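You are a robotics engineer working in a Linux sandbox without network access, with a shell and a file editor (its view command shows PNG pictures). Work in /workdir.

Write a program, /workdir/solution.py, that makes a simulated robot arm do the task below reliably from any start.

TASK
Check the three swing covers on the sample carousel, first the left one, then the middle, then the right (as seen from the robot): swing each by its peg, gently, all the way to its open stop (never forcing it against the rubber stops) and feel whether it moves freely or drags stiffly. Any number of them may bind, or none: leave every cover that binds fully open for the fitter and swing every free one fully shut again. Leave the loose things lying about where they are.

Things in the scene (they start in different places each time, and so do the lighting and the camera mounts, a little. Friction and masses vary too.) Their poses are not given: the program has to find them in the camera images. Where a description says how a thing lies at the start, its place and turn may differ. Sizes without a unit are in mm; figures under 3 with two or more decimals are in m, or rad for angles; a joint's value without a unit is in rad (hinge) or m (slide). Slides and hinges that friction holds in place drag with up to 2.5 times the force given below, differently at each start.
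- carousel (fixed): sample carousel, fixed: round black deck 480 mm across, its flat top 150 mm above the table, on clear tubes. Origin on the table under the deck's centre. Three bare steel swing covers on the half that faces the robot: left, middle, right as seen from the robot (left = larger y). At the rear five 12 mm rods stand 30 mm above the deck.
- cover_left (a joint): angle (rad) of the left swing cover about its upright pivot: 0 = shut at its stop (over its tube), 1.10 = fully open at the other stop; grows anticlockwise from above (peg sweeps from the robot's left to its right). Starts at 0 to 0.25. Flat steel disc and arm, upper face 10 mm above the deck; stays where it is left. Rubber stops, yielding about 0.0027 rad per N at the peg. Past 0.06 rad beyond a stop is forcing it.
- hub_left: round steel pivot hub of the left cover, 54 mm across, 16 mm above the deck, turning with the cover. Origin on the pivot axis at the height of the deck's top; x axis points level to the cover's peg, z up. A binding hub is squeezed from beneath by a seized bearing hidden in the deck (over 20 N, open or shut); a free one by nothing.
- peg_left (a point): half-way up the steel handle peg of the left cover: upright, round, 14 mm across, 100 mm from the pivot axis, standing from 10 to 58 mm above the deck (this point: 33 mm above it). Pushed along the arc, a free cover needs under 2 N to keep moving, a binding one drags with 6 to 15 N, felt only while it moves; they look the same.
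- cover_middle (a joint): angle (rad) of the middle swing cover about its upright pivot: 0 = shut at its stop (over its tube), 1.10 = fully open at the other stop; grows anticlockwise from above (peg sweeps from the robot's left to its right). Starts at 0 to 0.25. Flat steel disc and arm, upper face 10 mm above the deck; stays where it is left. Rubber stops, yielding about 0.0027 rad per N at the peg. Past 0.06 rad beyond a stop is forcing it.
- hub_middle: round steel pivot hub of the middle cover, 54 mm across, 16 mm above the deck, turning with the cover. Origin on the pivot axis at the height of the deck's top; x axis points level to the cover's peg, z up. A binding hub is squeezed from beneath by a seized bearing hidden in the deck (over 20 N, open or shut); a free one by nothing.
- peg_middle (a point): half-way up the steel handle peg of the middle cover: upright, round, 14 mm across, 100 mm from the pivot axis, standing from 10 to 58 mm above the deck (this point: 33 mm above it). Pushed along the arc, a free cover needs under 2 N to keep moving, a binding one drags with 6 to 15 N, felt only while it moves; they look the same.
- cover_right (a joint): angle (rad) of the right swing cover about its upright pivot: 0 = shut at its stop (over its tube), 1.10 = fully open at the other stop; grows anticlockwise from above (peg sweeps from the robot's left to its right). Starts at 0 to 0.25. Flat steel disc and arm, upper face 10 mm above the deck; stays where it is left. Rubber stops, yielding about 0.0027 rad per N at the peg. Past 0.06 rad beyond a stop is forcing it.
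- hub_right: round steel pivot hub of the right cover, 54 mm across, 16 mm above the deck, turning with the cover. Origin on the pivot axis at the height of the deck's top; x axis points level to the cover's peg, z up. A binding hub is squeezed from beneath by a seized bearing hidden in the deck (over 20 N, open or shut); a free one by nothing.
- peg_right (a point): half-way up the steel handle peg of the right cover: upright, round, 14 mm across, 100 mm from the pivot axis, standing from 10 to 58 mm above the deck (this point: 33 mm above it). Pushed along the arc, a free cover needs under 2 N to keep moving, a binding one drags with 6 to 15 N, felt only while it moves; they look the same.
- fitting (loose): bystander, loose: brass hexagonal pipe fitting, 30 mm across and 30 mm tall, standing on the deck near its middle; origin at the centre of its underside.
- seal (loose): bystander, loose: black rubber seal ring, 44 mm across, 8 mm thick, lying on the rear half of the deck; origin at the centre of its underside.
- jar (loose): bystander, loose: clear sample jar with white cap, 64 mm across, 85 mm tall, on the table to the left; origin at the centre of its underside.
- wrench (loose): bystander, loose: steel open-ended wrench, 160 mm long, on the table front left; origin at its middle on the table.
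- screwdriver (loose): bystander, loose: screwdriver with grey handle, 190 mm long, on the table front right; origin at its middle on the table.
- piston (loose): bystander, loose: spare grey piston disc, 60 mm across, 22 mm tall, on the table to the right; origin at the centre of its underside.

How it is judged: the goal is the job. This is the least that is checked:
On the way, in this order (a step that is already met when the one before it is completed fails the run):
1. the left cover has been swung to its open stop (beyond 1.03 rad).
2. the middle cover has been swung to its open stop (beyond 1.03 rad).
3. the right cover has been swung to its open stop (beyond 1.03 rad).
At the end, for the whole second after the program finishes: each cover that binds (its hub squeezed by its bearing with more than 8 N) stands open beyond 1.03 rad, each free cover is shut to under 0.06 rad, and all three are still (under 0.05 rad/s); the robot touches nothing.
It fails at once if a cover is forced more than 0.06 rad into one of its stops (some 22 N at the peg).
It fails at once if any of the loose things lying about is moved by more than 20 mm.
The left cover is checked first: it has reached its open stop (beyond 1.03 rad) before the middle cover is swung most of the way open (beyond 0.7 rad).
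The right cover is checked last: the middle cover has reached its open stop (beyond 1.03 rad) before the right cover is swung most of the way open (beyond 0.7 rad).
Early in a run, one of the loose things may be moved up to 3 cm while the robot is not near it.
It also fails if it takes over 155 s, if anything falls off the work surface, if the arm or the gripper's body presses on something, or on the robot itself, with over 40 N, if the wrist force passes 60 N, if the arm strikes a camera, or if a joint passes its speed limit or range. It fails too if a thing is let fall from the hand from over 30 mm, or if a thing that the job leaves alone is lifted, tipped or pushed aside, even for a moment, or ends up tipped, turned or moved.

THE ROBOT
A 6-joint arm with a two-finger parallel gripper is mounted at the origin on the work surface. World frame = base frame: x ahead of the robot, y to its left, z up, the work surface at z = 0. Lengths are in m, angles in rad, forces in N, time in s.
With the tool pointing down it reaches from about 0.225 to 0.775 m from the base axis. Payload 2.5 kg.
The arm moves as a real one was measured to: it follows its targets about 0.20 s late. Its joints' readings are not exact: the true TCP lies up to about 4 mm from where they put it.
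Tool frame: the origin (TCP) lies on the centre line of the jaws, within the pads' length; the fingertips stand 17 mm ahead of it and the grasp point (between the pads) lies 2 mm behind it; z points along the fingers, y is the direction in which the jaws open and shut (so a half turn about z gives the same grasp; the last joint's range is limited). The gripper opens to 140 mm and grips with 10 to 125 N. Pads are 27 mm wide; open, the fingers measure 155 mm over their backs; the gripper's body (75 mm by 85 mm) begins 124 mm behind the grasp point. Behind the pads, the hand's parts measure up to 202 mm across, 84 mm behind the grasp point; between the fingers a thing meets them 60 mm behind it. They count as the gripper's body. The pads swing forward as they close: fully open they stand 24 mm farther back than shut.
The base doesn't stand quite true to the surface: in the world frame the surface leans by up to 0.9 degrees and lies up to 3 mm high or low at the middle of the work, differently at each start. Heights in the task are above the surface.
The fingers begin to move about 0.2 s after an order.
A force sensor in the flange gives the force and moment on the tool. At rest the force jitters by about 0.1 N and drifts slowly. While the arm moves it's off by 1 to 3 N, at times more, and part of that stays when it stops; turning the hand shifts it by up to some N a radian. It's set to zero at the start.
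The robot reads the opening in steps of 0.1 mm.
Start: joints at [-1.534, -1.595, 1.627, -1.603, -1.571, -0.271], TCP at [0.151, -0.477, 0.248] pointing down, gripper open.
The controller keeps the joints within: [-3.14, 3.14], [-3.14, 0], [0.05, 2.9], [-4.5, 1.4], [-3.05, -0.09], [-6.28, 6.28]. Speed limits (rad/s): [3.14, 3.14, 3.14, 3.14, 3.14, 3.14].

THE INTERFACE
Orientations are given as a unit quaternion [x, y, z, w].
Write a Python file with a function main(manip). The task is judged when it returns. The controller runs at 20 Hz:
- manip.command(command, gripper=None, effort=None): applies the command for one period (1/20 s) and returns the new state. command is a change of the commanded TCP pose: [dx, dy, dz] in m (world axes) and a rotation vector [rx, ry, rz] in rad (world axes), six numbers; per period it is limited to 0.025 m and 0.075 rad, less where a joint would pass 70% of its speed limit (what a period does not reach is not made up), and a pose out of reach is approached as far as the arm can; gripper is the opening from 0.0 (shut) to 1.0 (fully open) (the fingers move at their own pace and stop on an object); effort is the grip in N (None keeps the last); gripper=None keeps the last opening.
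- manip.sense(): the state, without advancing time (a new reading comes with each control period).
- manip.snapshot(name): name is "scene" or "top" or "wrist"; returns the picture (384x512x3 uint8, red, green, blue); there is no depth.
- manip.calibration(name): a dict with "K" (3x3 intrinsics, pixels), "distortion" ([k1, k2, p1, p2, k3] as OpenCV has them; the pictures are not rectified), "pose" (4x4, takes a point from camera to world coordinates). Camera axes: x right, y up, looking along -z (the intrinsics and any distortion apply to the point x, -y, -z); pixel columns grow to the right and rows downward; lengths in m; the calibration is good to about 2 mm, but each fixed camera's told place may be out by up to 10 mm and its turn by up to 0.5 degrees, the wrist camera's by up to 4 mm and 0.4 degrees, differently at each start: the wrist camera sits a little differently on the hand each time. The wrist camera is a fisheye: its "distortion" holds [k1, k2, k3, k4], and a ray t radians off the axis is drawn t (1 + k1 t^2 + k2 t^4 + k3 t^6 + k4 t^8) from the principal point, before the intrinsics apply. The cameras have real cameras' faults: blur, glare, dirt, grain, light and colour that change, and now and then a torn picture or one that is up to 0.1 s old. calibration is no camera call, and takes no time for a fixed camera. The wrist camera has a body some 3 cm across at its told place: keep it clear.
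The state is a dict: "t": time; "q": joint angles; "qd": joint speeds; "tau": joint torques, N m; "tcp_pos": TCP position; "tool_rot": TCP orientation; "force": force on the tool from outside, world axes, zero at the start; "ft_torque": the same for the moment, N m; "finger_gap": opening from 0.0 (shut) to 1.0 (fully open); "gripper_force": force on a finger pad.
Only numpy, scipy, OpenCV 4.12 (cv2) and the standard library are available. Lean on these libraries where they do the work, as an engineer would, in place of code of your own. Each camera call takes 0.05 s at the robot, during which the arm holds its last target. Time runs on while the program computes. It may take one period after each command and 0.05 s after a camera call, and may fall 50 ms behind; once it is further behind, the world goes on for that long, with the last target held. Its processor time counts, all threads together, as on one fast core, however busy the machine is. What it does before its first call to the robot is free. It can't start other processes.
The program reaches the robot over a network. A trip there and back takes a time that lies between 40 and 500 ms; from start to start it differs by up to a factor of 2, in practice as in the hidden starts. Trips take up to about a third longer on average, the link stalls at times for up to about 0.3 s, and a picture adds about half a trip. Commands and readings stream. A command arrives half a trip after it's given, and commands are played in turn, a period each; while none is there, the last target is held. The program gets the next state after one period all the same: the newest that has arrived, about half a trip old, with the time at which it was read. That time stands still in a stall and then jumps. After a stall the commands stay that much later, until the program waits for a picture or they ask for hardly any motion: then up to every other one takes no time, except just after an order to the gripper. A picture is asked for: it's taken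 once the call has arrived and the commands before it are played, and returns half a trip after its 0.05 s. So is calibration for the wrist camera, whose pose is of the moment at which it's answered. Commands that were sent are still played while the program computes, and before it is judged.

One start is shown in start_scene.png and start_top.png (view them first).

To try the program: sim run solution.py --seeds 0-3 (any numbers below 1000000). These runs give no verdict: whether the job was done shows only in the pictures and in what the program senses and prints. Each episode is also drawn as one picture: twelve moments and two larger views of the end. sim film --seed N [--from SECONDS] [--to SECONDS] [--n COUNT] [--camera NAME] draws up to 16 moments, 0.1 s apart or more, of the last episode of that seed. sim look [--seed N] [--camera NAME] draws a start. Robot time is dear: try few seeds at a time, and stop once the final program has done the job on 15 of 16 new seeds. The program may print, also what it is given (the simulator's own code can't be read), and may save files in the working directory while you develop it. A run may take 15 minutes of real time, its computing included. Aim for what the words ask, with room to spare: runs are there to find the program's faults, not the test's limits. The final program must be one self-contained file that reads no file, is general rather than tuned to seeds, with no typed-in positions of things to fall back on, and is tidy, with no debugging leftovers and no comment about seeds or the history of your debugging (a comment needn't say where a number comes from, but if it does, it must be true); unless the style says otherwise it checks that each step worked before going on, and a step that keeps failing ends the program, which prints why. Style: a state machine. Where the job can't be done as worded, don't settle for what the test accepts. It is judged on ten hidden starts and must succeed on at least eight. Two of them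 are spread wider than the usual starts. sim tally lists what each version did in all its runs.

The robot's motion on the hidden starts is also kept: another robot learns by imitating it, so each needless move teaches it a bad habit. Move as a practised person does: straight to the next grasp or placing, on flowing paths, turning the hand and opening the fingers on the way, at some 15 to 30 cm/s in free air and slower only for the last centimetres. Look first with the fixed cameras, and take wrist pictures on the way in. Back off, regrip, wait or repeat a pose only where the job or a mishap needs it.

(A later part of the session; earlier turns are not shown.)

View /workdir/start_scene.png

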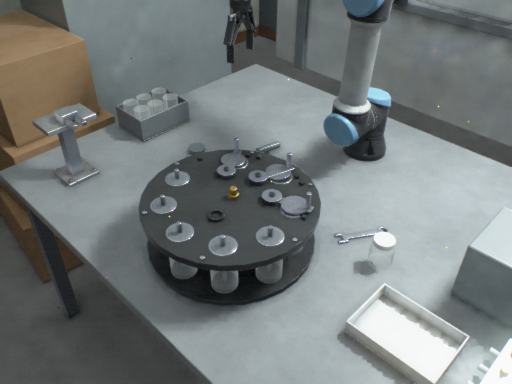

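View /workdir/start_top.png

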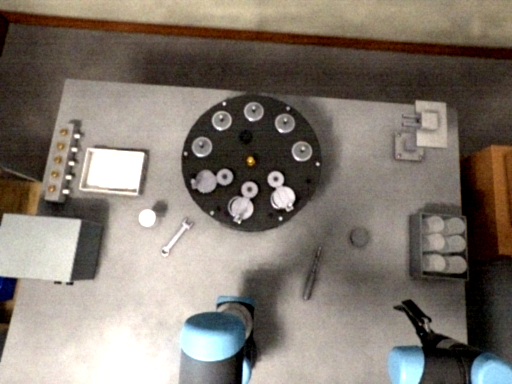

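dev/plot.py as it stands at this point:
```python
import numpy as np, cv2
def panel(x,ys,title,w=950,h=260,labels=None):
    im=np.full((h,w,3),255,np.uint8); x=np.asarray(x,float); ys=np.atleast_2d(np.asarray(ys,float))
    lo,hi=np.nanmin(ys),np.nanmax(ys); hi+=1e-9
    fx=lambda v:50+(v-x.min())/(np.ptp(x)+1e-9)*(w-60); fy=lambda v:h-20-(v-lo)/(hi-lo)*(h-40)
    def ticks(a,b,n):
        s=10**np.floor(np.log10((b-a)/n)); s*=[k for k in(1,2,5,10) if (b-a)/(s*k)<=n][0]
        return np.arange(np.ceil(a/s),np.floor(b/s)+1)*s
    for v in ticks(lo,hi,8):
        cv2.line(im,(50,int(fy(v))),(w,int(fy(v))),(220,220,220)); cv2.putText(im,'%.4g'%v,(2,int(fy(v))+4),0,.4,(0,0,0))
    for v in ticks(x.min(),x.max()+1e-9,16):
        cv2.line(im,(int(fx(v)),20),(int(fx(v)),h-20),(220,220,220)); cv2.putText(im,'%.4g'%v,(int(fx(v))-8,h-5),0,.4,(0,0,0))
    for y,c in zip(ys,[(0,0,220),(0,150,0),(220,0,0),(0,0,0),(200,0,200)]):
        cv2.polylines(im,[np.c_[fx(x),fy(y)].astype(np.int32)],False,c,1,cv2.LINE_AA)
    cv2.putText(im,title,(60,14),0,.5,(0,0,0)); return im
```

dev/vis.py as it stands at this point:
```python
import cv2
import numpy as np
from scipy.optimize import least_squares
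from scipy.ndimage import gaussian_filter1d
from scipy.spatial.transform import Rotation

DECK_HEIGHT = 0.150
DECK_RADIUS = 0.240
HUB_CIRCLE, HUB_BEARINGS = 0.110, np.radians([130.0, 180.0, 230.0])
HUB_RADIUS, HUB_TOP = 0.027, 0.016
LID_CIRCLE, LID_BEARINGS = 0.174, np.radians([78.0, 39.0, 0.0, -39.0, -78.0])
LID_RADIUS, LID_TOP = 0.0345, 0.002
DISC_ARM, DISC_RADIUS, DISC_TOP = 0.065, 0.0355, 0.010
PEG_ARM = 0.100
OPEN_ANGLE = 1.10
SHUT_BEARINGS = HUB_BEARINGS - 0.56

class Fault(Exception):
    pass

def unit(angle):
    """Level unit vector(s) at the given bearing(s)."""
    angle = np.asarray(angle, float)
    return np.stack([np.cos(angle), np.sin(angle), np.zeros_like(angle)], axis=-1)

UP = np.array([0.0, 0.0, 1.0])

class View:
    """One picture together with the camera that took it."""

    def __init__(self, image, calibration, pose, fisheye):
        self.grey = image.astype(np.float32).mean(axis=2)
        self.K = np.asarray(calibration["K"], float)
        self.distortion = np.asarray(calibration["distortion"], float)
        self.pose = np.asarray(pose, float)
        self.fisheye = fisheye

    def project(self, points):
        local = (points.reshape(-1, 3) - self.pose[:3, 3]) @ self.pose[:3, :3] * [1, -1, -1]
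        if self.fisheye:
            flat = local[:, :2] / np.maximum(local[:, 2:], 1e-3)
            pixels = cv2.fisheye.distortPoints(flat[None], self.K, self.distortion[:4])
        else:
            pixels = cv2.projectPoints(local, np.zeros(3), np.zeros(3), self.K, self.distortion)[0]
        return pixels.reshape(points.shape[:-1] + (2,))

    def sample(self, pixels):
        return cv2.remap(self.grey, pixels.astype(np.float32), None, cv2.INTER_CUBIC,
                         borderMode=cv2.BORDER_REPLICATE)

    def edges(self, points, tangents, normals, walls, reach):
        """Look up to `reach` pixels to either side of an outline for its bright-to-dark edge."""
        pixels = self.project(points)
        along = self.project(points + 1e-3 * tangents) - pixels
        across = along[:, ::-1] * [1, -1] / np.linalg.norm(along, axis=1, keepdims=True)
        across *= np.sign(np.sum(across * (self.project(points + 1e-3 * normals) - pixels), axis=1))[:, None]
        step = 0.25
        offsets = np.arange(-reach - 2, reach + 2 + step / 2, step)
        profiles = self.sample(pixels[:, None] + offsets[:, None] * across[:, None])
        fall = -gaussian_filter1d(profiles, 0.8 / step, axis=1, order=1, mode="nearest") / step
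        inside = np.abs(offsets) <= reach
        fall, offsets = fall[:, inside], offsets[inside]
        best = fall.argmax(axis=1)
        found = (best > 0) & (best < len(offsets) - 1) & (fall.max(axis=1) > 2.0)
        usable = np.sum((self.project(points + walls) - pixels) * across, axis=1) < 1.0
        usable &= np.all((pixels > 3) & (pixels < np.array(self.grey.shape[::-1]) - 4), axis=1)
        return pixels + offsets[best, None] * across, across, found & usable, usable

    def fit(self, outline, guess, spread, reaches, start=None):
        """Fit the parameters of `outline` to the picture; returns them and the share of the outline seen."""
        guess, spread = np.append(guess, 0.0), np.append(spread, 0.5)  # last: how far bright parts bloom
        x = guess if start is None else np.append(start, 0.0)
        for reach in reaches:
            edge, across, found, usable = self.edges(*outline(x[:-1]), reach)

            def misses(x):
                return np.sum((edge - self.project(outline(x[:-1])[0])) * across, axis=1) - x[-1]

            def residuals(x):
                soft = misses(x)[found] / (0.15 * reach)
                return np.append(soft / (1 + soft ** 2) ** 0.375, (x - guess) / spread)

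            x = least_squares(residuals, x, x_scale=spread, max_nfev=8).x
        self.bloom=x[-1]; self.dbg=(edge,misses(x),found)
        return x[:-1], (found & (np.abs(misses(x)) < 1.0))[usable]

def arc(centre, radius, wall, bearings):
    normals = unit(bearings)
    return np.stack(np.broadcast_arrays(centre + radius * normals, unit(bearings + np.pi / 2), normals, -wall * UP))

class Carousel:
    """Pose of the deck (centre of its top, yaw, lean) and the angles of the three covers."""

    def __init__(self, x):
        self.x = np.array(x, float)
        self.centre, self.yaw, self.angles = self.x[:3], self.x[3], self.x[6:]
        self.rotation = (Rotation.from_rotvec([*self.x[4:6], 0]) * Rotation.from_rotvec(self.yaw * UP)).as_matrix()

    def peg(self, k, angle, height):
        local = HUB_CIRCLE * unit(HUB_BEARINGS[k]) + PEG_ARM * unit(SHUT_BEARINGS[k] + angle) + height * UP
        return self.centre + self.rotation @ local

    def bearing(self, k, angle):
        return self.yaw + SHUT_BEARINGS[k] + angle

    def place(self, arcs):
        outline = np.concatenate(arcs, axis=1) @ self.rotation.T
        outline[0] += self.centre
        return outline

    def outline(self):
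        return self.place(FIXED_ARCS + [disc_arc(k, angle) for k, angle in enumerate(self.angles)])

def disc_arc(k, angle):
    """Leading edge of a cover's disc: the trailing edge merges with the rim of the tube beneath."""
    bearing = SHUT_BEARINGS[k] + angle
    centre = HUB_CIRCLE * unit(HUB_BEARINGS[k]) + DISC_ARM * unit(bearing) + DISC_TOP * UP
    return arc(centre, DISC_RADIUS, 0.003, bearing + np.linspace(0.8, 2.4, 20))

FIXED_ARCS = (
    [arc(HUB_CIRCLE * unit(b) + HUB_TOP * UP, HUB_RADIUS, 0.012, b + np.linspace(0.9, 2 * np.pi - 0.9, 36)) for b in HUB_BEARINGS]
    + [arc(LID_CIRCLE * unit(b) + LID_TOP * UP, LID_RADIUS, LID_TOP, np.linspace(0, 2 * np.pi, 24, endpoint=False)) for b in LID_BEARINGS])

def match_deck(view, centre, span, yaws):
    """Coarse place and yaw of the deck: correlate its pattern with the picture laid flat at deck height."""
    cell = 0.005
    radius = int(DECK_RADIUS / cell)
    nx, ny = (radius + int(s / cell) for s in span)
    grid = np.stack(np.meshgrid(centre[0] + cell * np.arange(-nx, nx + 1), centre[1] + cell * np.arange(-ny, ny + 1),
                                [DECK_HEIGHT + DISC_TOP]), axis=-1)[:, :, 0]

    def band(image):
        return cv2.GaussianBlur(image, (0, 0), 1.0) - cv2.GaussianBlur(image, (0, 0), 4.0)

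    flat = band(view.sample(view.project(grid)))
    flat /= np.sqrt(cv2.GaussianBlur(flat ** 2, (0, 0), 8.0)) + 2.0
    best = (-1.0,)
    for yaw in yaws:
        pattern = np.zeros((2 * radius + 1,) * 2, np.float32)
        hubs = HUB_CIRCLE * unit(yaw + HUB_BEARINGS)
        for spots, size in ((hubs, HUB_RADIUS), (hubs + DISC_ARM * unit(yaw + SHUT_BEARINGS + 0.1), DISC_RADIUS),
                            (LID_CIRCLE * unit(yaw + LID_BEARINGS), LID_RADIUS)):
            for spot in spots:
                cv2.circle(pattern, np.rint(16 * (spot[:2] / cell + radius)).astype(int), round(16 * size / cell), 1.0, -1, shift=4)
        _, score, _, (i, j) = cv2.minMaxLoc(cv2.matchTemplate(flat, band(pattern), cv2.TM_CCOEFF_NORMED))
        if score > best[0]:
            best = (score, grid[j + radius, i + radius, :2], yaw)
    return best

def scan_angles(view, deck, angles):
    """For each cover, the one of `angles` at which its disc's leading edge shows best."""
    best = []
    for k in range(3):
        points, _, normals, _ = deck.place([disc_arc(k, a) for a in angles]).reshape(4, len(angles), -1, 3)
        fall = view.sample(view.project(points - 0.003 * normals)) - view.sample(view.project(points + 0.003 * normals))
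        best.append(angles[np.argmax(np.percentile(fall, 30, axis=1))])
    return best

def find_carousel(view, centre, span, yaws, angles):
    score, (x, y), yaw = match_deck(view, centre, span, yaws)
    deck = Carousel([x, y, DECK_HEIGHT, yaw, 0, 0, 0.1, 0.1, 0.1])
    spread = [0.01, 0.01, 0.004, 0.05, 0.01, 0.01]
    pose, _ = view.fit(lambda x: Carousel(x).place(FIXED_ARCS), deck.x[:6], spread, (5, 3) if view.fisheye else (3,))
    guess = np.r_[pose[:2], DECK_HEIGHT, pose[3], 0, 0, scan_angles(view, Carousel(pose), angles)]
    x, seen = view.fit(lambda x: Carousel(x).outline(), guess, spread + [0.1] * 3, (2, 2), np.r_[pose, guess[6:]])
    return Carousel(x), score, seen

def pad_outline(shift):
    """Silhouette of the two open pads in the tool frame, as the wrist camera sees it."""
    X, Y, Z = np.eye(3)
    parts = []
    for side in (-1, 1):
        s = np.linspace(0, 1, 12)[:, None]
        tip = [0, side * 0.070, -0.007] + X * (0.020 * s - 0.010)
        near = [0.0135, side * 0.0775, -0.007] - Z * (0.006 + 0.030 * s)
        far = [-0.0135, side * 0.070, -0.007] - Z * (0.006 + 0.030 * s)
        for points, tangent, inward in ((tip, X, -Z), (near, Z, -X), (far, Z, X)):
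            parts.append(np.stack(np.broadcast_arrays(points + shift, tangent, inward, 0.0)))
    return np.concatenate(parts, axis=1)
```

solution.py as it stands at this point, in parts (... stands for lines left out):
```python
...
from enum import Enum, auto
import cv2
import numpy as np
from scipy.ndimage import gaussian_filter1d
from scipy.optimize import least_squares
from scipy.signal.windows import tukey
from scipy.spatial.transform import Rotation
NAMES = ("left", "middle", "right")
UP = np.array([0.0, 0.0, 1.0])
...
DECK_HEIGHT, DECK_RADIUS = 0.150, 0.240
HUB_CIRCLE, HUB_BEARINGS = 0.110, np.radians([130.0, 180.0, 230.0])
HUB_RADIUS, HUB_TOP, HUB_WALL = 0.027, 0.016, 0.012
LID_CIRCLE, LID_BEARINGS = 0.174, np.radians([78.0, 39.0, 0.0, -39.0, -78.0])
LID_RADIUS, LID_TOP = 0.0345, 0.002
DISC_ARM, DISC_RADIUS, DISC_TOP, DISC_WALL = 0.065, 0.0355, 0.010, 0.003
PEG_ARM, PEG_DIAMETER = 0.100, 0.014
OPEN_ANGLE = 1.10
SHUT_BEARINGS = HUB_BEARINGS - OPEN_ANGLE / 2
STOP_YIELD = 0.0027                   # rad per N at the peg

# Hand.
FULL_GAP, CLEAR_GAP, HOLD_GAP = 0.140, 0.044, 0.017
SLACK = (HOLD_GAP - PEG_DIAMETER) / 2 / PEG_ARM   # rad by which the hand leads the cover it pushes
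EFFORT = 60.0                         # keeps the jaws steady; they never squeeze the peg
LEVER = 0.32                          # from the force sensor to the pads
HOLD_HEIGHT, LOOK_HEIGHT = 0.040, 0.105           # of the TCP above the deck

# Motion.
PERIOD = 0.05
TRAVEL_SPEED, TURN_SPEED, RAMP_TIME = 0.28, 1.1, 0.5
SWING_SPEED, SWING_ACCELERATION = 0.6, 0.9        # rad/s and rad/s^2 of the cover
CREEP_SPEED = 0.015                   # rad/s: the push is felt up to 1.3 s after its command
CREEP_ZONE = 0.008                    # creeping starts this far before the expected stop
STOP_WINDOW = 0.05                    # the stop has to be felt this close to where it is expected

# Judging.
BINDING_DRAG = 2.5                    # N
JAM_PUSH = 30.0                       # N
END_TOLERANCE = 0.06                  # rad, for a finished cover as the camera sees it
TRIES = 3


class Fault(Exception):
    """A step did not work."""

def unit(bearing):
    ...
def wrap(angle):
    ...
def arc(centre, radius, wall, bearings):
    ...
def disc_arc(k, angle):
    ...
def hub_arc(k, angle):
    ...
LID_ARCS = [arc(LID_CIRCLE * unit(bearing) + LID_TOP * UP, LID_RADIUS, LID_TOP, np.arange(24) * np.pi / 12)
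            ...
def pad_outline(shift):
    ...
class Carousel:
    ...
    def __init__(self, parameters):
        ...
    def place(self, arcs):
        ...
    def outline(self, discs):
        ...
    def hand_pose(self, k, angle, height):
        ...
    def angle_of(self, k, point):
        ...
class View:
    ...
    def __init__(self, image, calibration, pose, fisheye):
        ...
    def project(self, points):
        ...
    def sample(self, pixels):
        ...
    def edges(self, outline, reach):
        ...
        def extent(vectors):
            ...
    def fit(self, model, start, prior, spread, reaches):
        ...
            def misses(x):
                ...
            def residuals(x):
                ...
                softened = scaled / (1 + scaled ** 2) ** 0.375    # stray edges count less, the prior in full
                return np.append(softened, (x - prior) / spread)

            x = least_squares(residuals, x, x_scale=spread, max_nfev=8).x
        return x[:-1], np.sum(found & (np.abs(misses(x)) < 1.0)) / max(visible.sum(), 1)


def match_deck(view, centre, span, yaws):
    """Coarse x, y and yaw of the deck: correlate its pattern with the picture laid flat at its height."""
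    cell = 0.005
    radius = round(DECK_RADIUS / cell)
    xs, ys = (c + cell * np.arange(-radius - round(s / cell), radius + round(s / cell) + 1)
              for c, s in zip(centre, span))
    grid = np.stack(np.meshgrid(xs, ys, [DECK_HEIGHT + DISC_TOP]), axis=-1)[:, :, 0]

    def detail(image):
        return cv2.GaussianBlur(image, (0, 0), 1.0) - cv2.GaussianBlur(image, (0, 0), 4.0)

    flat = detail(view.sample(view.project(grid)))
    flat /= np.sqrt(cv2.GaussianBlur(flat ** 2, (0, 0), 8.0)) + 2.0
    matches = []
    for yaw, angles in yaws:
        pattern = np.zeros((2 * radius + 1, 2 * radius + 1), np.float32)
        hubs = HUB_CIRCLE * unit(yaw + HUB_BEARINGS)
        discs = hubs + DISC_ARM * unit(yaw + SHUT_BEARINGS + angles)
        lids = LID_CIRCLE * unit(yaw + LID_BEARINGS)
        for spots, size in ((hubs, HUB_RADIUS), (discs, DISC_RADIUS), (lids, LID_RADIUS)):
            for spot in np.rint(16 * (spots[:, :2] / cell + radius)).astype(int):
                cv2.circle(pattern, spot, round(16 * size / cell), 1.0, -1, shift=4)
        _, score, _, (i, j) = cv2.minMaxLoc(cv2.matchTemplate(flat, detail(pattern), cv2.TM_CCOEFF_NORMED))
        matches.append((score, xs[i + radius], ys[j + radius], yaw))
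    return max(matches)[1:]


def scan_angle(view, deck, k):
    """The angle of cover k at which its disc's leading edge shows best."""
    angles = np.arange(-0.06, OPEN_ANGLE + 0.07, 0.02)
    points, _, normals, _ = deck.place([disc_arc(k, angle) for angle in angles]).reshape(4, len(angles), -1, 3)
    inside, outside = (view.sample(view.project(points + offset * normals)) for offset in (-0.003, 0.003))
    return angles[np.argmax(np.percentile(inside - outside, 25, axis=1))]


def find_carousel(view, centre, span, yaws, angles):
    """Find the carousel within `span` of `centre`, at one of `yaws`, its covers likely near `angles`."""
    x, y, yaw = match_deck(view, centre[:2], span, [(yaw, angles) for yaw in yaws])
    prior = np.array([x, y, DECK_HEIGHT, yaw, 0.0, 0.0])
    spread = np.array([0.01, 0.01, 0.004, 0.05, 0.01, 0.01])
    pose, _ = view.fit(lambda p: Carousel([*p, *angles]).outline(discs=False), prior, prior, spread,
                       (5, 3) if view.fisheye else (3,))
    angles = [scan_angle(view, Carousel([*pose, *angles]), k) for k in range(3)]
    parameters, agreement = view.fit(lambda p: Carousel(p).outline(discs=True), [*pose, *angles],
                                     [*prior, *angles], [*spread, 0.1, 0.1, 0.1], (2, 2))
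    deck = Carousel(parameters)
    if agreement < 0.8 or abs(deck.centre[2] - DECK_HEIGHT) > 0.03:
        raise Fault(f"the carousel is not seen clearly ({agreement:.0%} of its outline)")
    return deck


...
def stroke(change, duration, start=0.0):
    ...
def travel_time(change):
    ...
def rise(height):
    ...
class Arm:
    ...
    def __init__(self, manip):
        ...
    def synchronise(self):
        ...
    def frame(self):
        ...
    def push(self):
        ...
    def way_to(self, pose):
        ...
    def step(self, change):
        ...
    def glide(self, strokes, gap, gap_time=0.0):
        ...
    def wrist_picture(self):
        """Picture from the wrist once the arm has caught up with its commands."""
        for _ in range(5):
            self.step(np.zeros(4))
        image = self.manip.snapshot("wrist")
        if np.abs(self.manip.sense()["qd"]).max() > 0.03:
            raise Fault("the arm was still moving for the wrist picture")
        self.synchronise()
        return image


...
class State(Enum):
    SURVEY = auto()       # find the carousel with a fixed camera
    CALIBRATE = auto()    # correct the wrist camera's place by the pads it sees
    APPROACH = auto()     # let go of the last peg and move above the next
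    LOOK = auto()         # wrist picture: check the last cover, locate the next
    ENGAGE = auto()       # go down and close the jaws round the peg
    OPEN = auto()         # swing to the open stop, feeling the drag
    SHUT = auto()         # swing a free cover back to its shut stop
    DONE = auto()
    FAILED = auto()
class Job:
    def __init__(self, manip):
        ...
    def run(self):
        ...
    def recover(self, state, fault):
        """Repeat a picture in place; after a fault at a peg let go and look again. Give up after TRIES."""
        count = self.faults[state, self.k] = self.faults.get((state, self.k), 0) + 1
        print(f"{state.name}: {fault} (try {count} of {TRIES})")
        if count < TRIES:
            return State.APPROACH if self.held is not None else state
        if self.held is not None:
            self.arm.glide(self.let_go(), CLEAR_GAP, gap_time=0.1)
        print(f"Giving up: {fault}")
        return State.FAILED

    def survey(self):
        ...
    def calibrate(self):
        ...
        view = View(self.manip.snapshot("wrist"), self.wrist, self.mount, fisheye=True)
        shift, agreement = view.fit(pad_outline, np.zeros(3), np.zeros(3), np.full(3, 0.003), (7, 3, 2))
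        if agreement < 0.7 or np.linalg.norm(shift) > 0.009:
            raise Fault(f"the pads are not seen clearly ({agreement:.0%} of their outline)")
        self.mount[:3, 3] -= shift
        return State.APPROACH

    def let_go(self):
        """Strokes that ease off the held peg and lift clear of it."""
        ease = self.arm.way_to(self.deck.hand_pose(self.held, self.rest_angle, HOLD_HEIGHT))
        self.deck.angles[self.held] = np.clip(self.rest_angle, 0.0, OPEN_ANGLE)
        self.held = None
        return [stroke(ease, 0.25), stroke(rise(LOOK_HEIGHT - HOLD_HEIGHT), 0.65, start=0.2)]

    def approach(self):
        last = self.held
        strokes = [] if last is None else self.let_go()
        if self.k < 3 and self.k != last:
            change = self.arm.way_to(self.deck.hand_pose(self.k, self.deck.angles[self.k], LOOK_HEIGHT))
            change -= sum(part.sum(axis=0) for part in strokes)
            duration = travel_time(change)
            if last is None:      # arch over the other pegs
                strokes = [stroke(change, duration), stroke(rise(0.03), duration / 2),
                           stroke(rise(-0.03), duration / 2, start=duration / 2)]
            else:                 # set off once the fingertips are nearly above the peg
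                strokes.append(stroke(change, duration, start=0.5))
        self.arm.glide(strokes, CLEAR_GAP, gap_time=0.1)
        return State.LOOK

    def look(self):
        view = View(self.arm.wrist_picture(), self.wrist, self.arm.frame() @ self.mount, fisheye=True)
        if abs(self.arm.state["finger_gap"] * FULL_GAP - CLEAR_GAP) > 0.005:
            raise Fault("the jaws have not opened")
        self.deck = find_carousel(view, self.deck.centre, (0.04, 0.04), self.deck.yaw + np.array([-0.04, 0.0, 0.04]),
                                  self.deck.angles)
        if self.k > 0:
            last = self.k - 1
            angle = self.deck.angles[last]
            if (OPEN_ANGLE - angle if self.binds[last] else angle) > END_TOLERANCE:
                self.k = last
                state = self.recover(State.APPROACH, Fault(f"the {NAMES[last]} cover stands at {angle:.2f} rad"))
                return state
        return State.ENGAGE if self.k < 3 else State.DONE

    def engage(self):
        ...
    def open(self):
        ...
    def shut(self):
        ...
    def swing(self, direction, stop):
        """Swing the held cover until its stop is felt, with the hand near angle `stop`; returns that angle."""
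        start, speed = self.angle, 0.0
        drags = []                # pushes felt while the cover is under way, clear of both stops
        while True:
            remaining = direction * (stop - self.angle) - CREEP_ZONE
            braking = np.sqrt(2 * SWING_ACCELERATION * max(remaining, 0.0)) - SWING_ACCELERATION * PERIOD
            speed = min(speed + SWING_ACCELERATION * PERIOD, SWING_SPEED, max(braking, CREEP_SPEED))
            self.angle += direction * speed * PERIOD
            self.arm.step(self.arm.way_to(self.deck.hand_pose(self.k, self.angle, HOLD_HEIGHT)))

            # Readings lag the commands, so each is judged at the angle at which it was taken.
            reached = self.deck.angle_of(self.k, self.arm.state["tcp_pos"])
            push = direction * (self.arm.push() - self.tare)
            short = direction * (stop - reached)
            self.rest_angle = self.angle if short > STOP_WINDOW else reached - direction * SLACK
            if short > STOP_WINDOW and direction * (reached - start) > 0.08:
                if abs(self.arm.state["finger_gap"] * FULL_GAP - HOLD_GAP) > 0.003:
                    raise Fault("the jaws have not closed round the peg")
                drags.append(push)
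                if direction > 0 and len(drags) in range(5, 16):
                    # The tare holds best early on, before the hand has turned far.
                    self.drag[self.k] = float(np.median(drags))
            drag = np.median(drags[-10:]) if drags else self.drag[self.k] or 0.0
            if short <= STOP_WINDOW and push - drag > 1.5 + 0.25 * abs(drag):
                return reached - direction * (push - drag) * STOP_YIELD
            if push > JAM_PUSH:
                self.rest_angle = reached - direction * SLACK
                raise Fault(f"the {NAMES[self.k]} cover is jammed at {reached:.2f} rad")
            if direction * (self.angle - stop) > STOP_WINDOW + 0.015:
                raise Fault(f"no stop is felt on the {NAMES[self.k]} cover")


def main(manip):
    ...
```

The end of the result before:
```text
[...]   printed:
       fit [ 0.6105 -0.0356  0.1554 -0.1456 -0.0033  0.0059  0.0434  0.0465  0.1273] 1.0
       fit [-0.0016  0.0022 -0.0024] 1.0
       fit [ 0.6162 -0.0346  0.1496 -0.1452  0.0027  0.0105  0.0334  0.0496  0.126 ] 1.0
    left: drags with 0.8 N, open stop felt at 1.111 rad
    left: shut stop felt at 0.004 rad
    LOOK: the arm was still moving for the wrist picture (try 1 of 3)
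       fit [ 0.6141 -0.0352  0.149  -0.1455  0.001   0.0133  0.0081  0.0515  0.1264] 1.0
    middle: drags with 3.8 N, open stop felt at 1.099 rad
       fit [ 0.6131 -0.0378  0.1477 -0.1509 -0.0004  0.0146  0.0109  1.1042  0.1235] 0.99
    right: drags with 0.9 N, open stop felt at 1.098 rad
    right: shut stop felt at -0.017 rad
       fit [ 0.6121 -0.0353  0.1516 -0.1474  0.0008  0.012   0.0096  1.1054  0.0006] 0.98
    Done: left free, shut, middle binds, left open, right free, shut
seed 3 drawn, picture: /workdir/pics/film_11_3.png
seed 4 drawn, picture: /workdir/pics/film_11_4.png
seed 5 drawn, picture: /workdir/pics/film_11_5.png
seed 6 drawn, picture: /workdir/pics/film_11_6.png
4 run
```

```bash
cd /workdir; cat > dev/a4.py <<'E'
import sys,glob,os;sys.path.insert(0,'dev');sys.path.insert(0,'.')
from plot import *;import pickle
from solution import *
np.set_printoptions(precision=3,suppress=True,linewidth=170)
rows=[];ims=[]
for f in sorted(glob.glob('dev/r_*.pkl'),key=os.path.getmtime)[-4:]:
  d=pickle.load(open(f,'rb'));L=d['log'];print(f,[(p[2]['tcp_pos']-p[3][:3])*1e3 for p in d['pics'][2:]],[round(abs(p[2]['qd']).max(),3) for p in d['pics'][2:]])
  g=lambda n:np.array([x[-1][n] for x in L]);Rm=Rotation.from_quat(g('tool_rot')).as_matrix();t=g('t')
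  M=np.einsum('nij,ni->nj',Rm,g('ft_torque'))/.32
  v=np.linalg.norm(np.diff([x[4][:3] for x in L],axis=0,prepend=[L[0][4][:3]]),axis=1)*20
  rows.append(panel(t,[M[:,0],v*30,[x[3] for x in L],g('finger_gap')*14],'push, cmd speed*30, tare, gap cm',w=1900,h=300))
  ims.append(np.hstack([p[1] for p in d['pics'][1:]][:4]))
cv2.imwrite('dev/z.png',np.vstack(rows));cv2.imwrite('dev/z2.png',np.vstack(ims)[...,::-1])
E
python3 dev/a4.py
```

View /workdir/dev/z.png

View /workdir/dev/z2.png

```text
dev/r_310828.pkl [array([-0.085, -0.131,  0.   ]), array([0.169, 0.237, 0.008]), array([-0.126, -0.037, -0.016]), array([ 0.069, -0.086, -0.121])] [np.float64(0.003), np.float64(0.011), np.float64(0.002), np.float64(0.006)]
dev/r_315383.pkl [array([-0.085, -0.129,  0.   ]), array([0.114, 0.207, 0.001]), array([-0.107,  0.032, -0.022]), array([ 0.091, -0.121, -0.081])] [np.float64(0.004), np.float64(0.004), np.float64(0.003), np.float64(0.006)]
dev/r_314677.pkl [array([-0.048, -0.11 , -0.006]), array([0.104, 0.259, 0.016]), array([-0.09 , -0.052, -0.019]), array([ 0.056, -0.106, -0.18 ])] [np.float64(0.004), np.float64(0.003), np.float64(0.008), np.float64(0.007)]
dev/r_353253.pkl [array([-0.067, -0.114, -0.001]), array([0.407, 0.386, 0.035]), array([ 0.071,  0.119, -0.   ]), array([-0.057,  0.196, -0.016]), array([ 0.076, -0.218, -0.253])] [np.float64(0.003), np.float64(0.033), np.float64(0.003), np.float64(0.004), np.float64(0.008)]
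```

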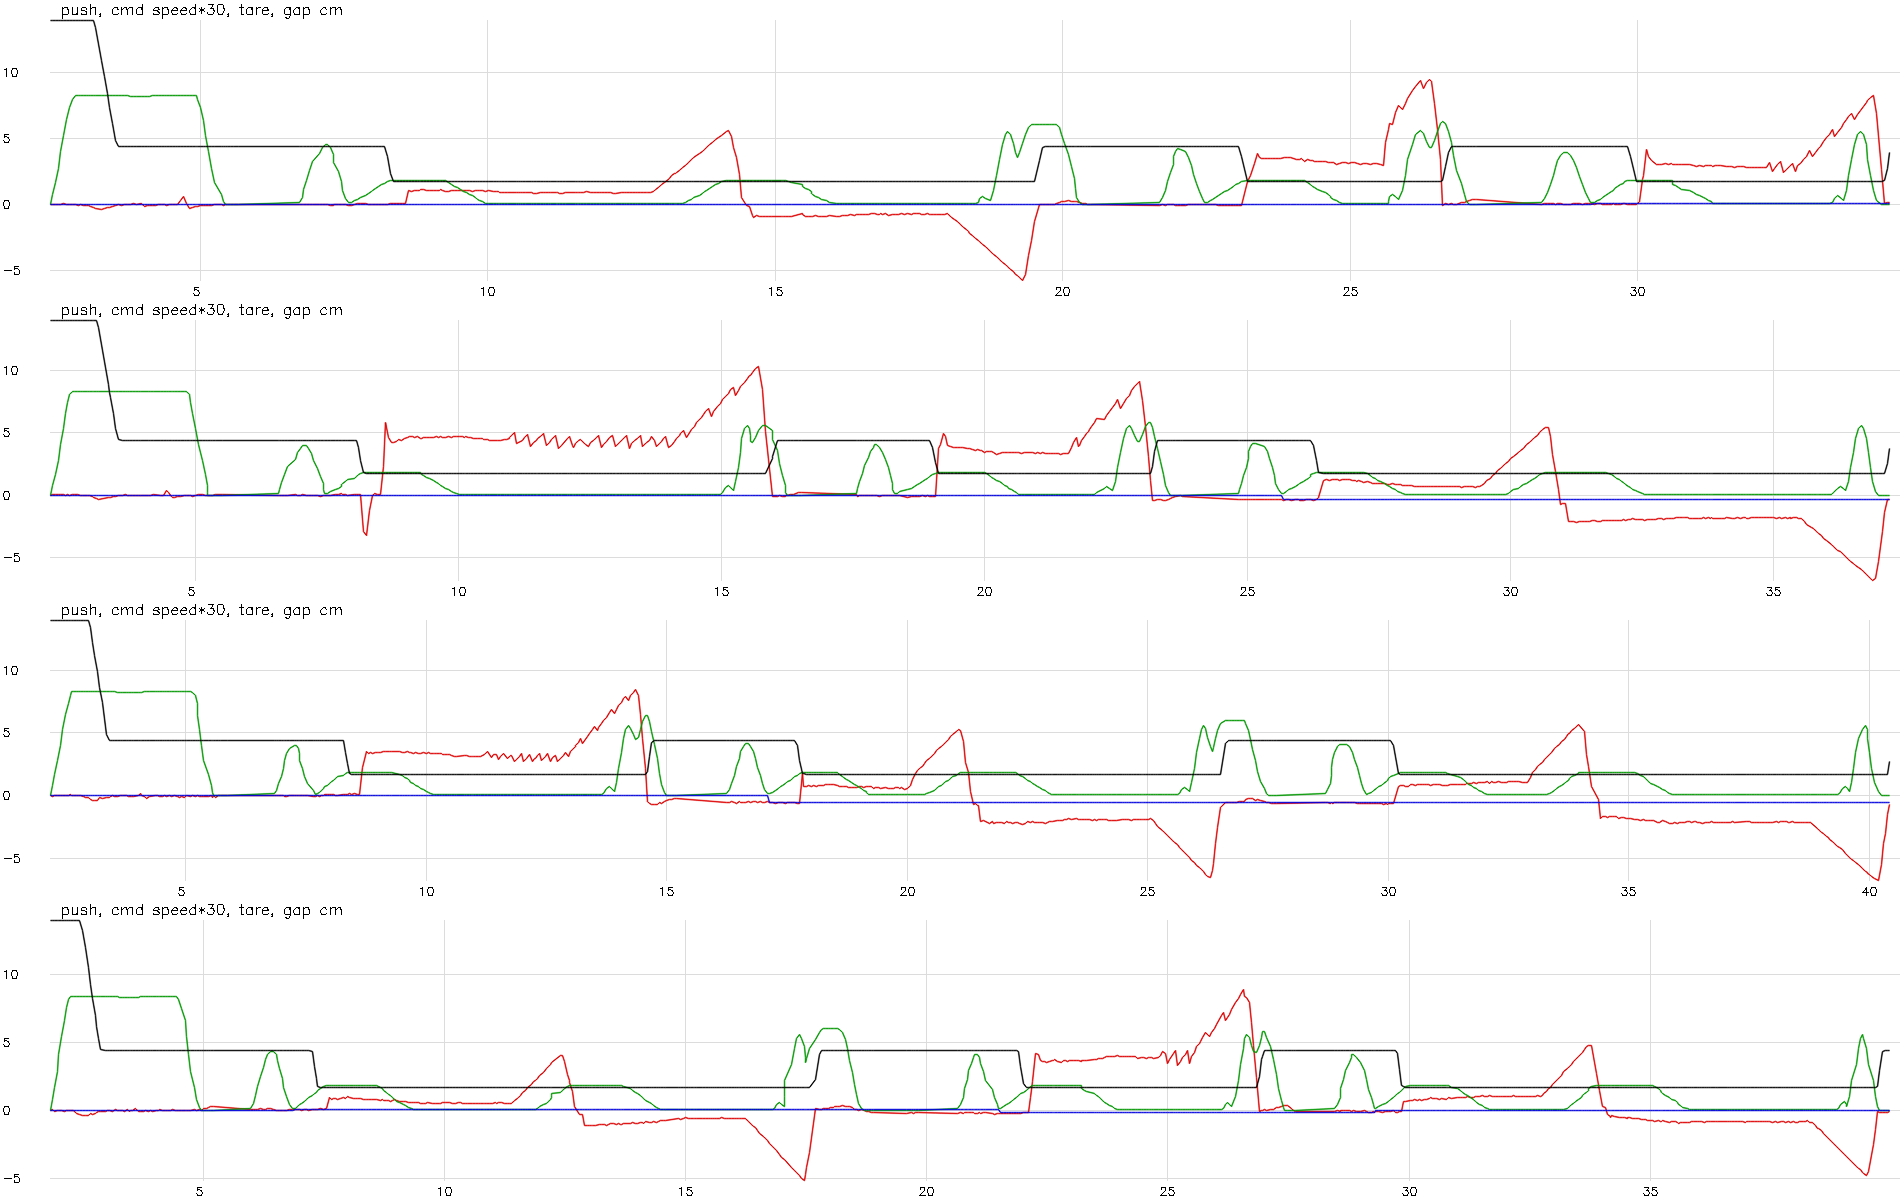

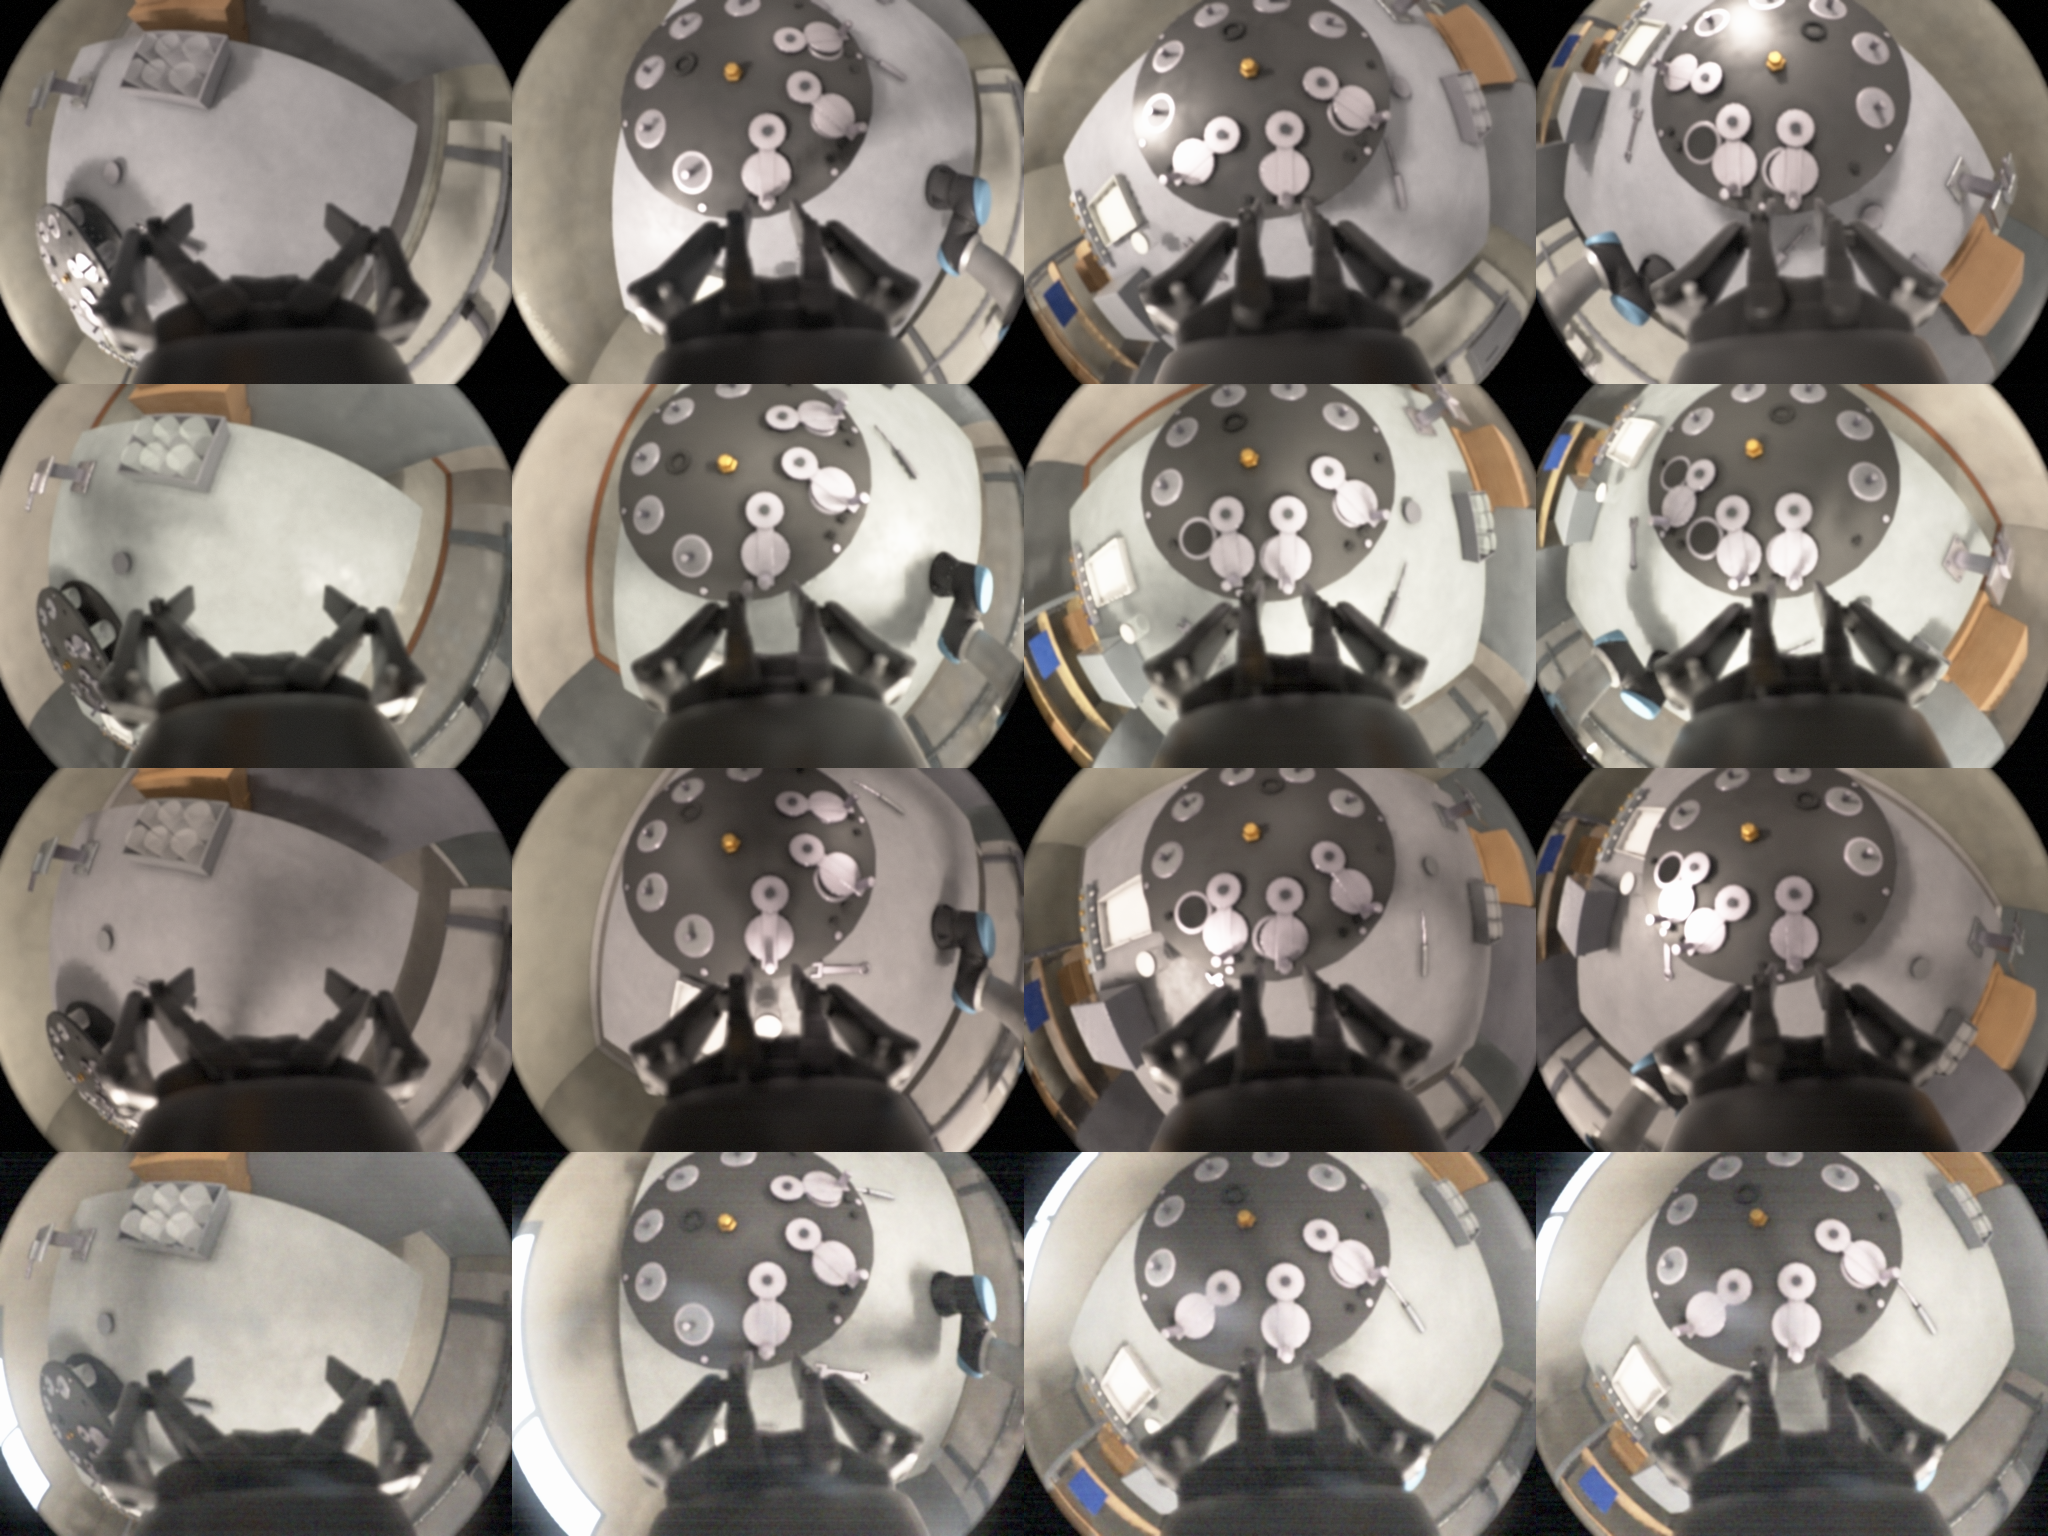

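```bash
cd /workdir; python3 - <<'E'
s=open('solution.py').read()
def rep(a,b):
    global s
    assert s.count(a)==1,a
    s=s.replace(a,b)
rep("SLACK = (HOLD_GAP - PEG_DIAMETER) / 2 / PEG_ARM   # rad by which the hand leads the cover it pushes",
    "PAD_GIVE = 0.0004\nSLACK = ((HOLD_GAP - PEG_DIAMETER) / 2 + PAD_GIVE) / PEG_ARM   # rad by which the hand leads its cover")
rep("HOLD_HEIGHT, LOOK_HEIGHT = 0.040, 0.105           # of the TCP above the deck","HOLD_HEIGHT, LOOK_HEIGHT, CARRY_HEIGHT = 0.042, 0.097, 0.115   # of the TCP above the deck")
rep("BINDING_DRAG = 2.5                    # N\nJAM_PUSH = 30.0                       # N\n",
    "BINDING_DRAG = 2.2                    # N: a free cover needs under 2\nJAM_PUSH = 12.0                       # N above the drag\nMAX_PUSH = 40.0                       # N\n")
rep("def match_deck(view, centre, span, yaws):","def match_deck(view, centre, span, yaws, angles):")
rep("for yaw, angles in yaws:","for yaw in yaws:")
rep("span, [(yaw, angles) for yaw in yaws])","span, yaws, angles)")
rep("""        for _ in range(5):
            self.step(np.zeros(4))
        image = self.manip.snapshot("wrist")
        if np.abs(self.manip.sense()["qd"]).max() > 0.03:
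            raise Fault("the arm was still moving for the wrist picture")
        self.synchronise()
        return image
""","""        for _ in range(6):
            self.step(np.zeros(4))
        image = self.manip.snapshot("wrist")
        commanded = self.pose
        self.synchronise()
        error = self.way_to(commanded)
        if np.linalg.norm(error[:3]) > 0.0015 or abs(error[3]) > 0.01:
            raise Fault("the arm is not where it was sent")
        self.pose = commanded
        return image
""")
rep("self.arm.glide(self.let_go(), CLEAR_GAP, gap_time=0.1)","self.arm.glide(self.let_go(LOOK_HEIGHT), CLEAR_GAP, gap_time=0.1)")
rep("def let_go(self):","def let_go(self, height):")
rep("and lift clear of it.","and lift clear of it, to `height`.")
rep("rise(LOOK_HEIGHT - HOLD_HEIGHT), 0.65, start=0.2)","rise(height - HOLD_HEIGHT), 0.7, start=0.2)")
a=s.index("    def approach(self):");b=s.index("    def look(self):")
s=s[:a]+'''    def approach(self):
        if self.k in (3, self.held):
            strokes = self.let_go(LOOK_HEIGHT)
        else:
            above = self.deck.hand_pose(self.k, self.deck.angles[self.k], CARRY_HEIGHT)
            if self.held is None:
                strokes, start = [stroke(rise(max(above[2] - self.arm.pose[2], 0.0)), 0.8)], 0.0
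            else:                 # set off once the fingertips are nearly above the peg
                strokes, start = self.let_go(CARRY_HEIGHT), 0.5
            change = self.arm.way_to(above) - sum(part.sum(axis=0) for part in strokes)
            duration = travel_time(change)
            # The path curves into a descent, so that a picture a little too old is not off sideways.
            strokes += [stroke(change, duration, start),
                        stroke(rise(LOOK_HEIGHT - CARRY_HEIGHT), 0.7, start + duration - 0.4)]
        self.arm.glide(strokes, CLEAR_GAP, gap_time=0.1)
        return State.LOOK

'''+s[b:]
rep("""                state = self.recover(State.APPROACH, Fault(f"the {NAMES[last]} cover stands at {angle:.2f} rad"))
                return state
""","""                return self.recover(State.APPROACH, f"the {NAMES[last]} cover stands at {angle:.2f} rad")
""")
rep("if push > JAM_PUSH:","if push > min(drag + JAM_PUSH if drags else MAX_PUSH, MAX_PUSH):")
open('solution.py','w').write(s)
E
cat > dev/p4.py <<'E'
import numpy as np,pickle
def main(m):
    pickle.dump([m.snapshot('wrist') for i in range(50)],open('/workdir/dev/torn.pkl','wb'))
E
sim run dev/p4.py --seeds 7; python3 -c "
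import pickle,numpy as np,cv2
I=np.array(pickle.load(open('dev/torn.pkl','rb')));md=np.median(I,0);e=np.abs(I-md).mean((2,3)).max(1);print(e.round(1))
k=np.argsort(-e)[:3];cv2.imwrite('dev/z.png',np.hstack(I[k])[...,::-1])"
cat solution.py dev/tail.py > dev/rec.py; sim run dev/rec.py --seeds 3,4,7,8
```

View /workdir/dev/z.png

```text
seed 7: ran (40.31 s)
  peaks (forces smoothed over 0.04 s; joint_speed as a share of its limit): {'wrist_N': 0.03, 'joint_speed': 0.0}
1 run
[2.9 2.  2.8 2.4 2.5 2.  2.  2.5 2.4 2.1 2.8 2.7 2.9 1.9 2.8 2.4 2.  2.8
 2.6 2.4 2.5 2.3 2.5 2.1 2.8 2.1 2.8 2.8 2.  2.5 2.4 2.5 2.8 2.1 2.8 2.3
 2.9 2.4 2.  2.9 2.  2.  2.5 2.6 1.9 2.  2.4 2.  2.1 2.2]
seed 3: ran (37.7 s, 0.68 s of it while the program computed)
  peaks (forces smoothed over 0.04 s; joint_speed as a share of its limit): {'wrist_N': 9.75, 'joint_speed': 0.46}
  printed:
       fit [ 0.642  -0.0429  0.1551  0.0422  0.0062 -0.0125  0.0767  0.0803  0.2272] 1.0
       fit [-0.0011  0.0009 -0.0014] 0.99
       fit [ 0.643  -0.0388  0.147   0.0454  0.0075 -0.0107  0.0718  0.0736  0.221 ] 0.97
    left: drags with 1.0 N, open stop felt at 1.098 rad
    left: shut stop felt at 0.003 rad
       fit [ 0.6414 -0.0388  0.1448  0.0444  0.0028 -0.0112  0.0007  0.0808  0.2219] 0.92
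    middle: drags with 3.7 N, open stop felt at 1.097 rad
       fit [ 0.6401 -0.0393  0.1439  0.0419 -0.0098 -0.0013 -0.0003  1.1157  0.2249] 0.91
    right: drags with 3.3 N, open stop felt at 1.102 rad
       fit [ 0.6403 -0.0399  0.1465  0.0417 -0.002  -0.0074  0.0024  1.1075  1.1016] 0.91
    Done: left free, shut, middle binds, left open, right binds, left open
seed 4: ran (37.92 s, 0.66 s of it while the program computed)
  peaks (forces smoothed over 0.04 s; joint_speed as a share of its limit): {'wrist_N': 12.05, 'joint_speed': 0.23}
  printed:
       fit [ 0.6515 -0.035   0.1463  0.1054 -0.0015  0.0118  0.0363  0.1249  0.1157] 1.0
       fit [-0.0003  0.0013  0.003 ] 1.0
       fit [ 0.6604 -0.0355  0.1488  0.1204 -0.0027  0.0131  0.0384  0.1288  0.1192] 0.99
    left: drags with 4.4 N, open stop felt at 1.099 rad
       fit [ 0.6579 -0.0355  0.1476  0.1191 -0.0032  0.0161  1.1144  0.1296  0.1222] 0.98
    middle: drags with 4.1 N, open stop felt at 1.095 rad
       fit [ 0.6562 -0.0363  0.1473  0.117  -0.0062  0.0147  1.121   1.1176  0.1292] 0.99
    right: drags with 1.6 N, open stop felt at 1.104 rad
    right: shut stop felt at 0.003 rad
       fit [ 0.656  -0.0359  0.1506  0.1174 -0.0036  0.0142  1.1191  1.1156  0.0011] 0.98
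    Done: left binds, left open, middle binds, left open, right free, shut
seed 7: ran (36.53 s, 0.68 s of it while the program computed)
  peaks (forces smoothed over 0.04 s; joint_speed as a share of its limit): {'wrist_N': 9.5, 'joint_speed': 0.27}
  printed:
       fit [ 0.6413  0.0102  0.1537 -0.4765  0.01   -0.0165  0.1604  0.0158  0.0118] 1.0
       fit [-0.0015  0.0002 -0.0006] 1.0
       fit [ 0.6454  0.0098  0.1498 -0.472   0.0116 -0.0058  0.1523  0.0112  0.0103] 0.96
    left: drags with 3.8 N, open stop felt at 1.099 rad
       fit [ 0.6441  0.0103  0.1498 -0.475   0.0249 -0.0041  1.1213  0.013   0.0143] 0.9
    middle: drags with 3.9 N, open stop felt at 1.092 rad
       fit [ 0.6419  0.0101  0.1477 -0.4753  0.0018  0.0063  1.1094  1.1087  0.0087] 0.92
    right: drags with 1.1 N, open stop felt at 1.097 rad
    right: shut stop felt at 0.006 rad
       fit [ 0.6418  0.0103  0.1494 -0.4756  0.0014  0.0059  1.1091  1.1102 -0.0004] 0.91
    Done: left binds, left open, middle binds, left open, right free, shut
seed 8: ran (42.73 s, 0.63 s of it while the program computed)
  peaks (forces smoothed over 0.04 s; joint_speed as a share of its limit): {'wrist_N': 10.18, 'joint_speed': 0.46}
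  printed:
       fit [ 0.6736  0.111   0.153   0.0029 -0.0048  0.0034  0.0275  0.0909  0.0658] 1.0
       fit [-0.0024 -0.0004 -0.0006] 1.0
       fit [ 0.6726  0.1149  0.1465  0.0062 -0.0029  0.0146  0.0284  0.116   0.0788] 1.0
    left: drags with 3.4 N, open stop felt at 1.094 rad
       fit [ 0.6725  0.114   0.1447  0.0057 -0.0094  0.0135  1.1199  0.1032  0.076 ] 0.99
    middle: drags with 1.3 N, open stop felt at 1.092 rad
    middle: shut stop felt at -0.006 rad
       fit [ 0.6724  0.1137  0.1441  0.0057 -0.0099  0.0101  1.1184  0.0156  0.0773] 0.98
    right: drags with 1.2 N, open stop felt at 1.096 rad
    right: shut stop felt at -0.007 rad
       fit [ 0.6722  0.1137  0.1466  0.0047 -0.0105  0.0123  1.1234  0.0161  0.003 ] 0.99
    Done: left binds, left open, middle free, shut, right free, shut
seed 3 drawn, picture: /workdir/pics/film_16_3.png
seed 4 drawn, picture: /workdir/pics/film_16_4.png
seed 7 drawn, picture: /workdir/pics/film_16_7.png
seed 8 drawn, picture: /workdir/pics/film_16_8.png
4 run
```

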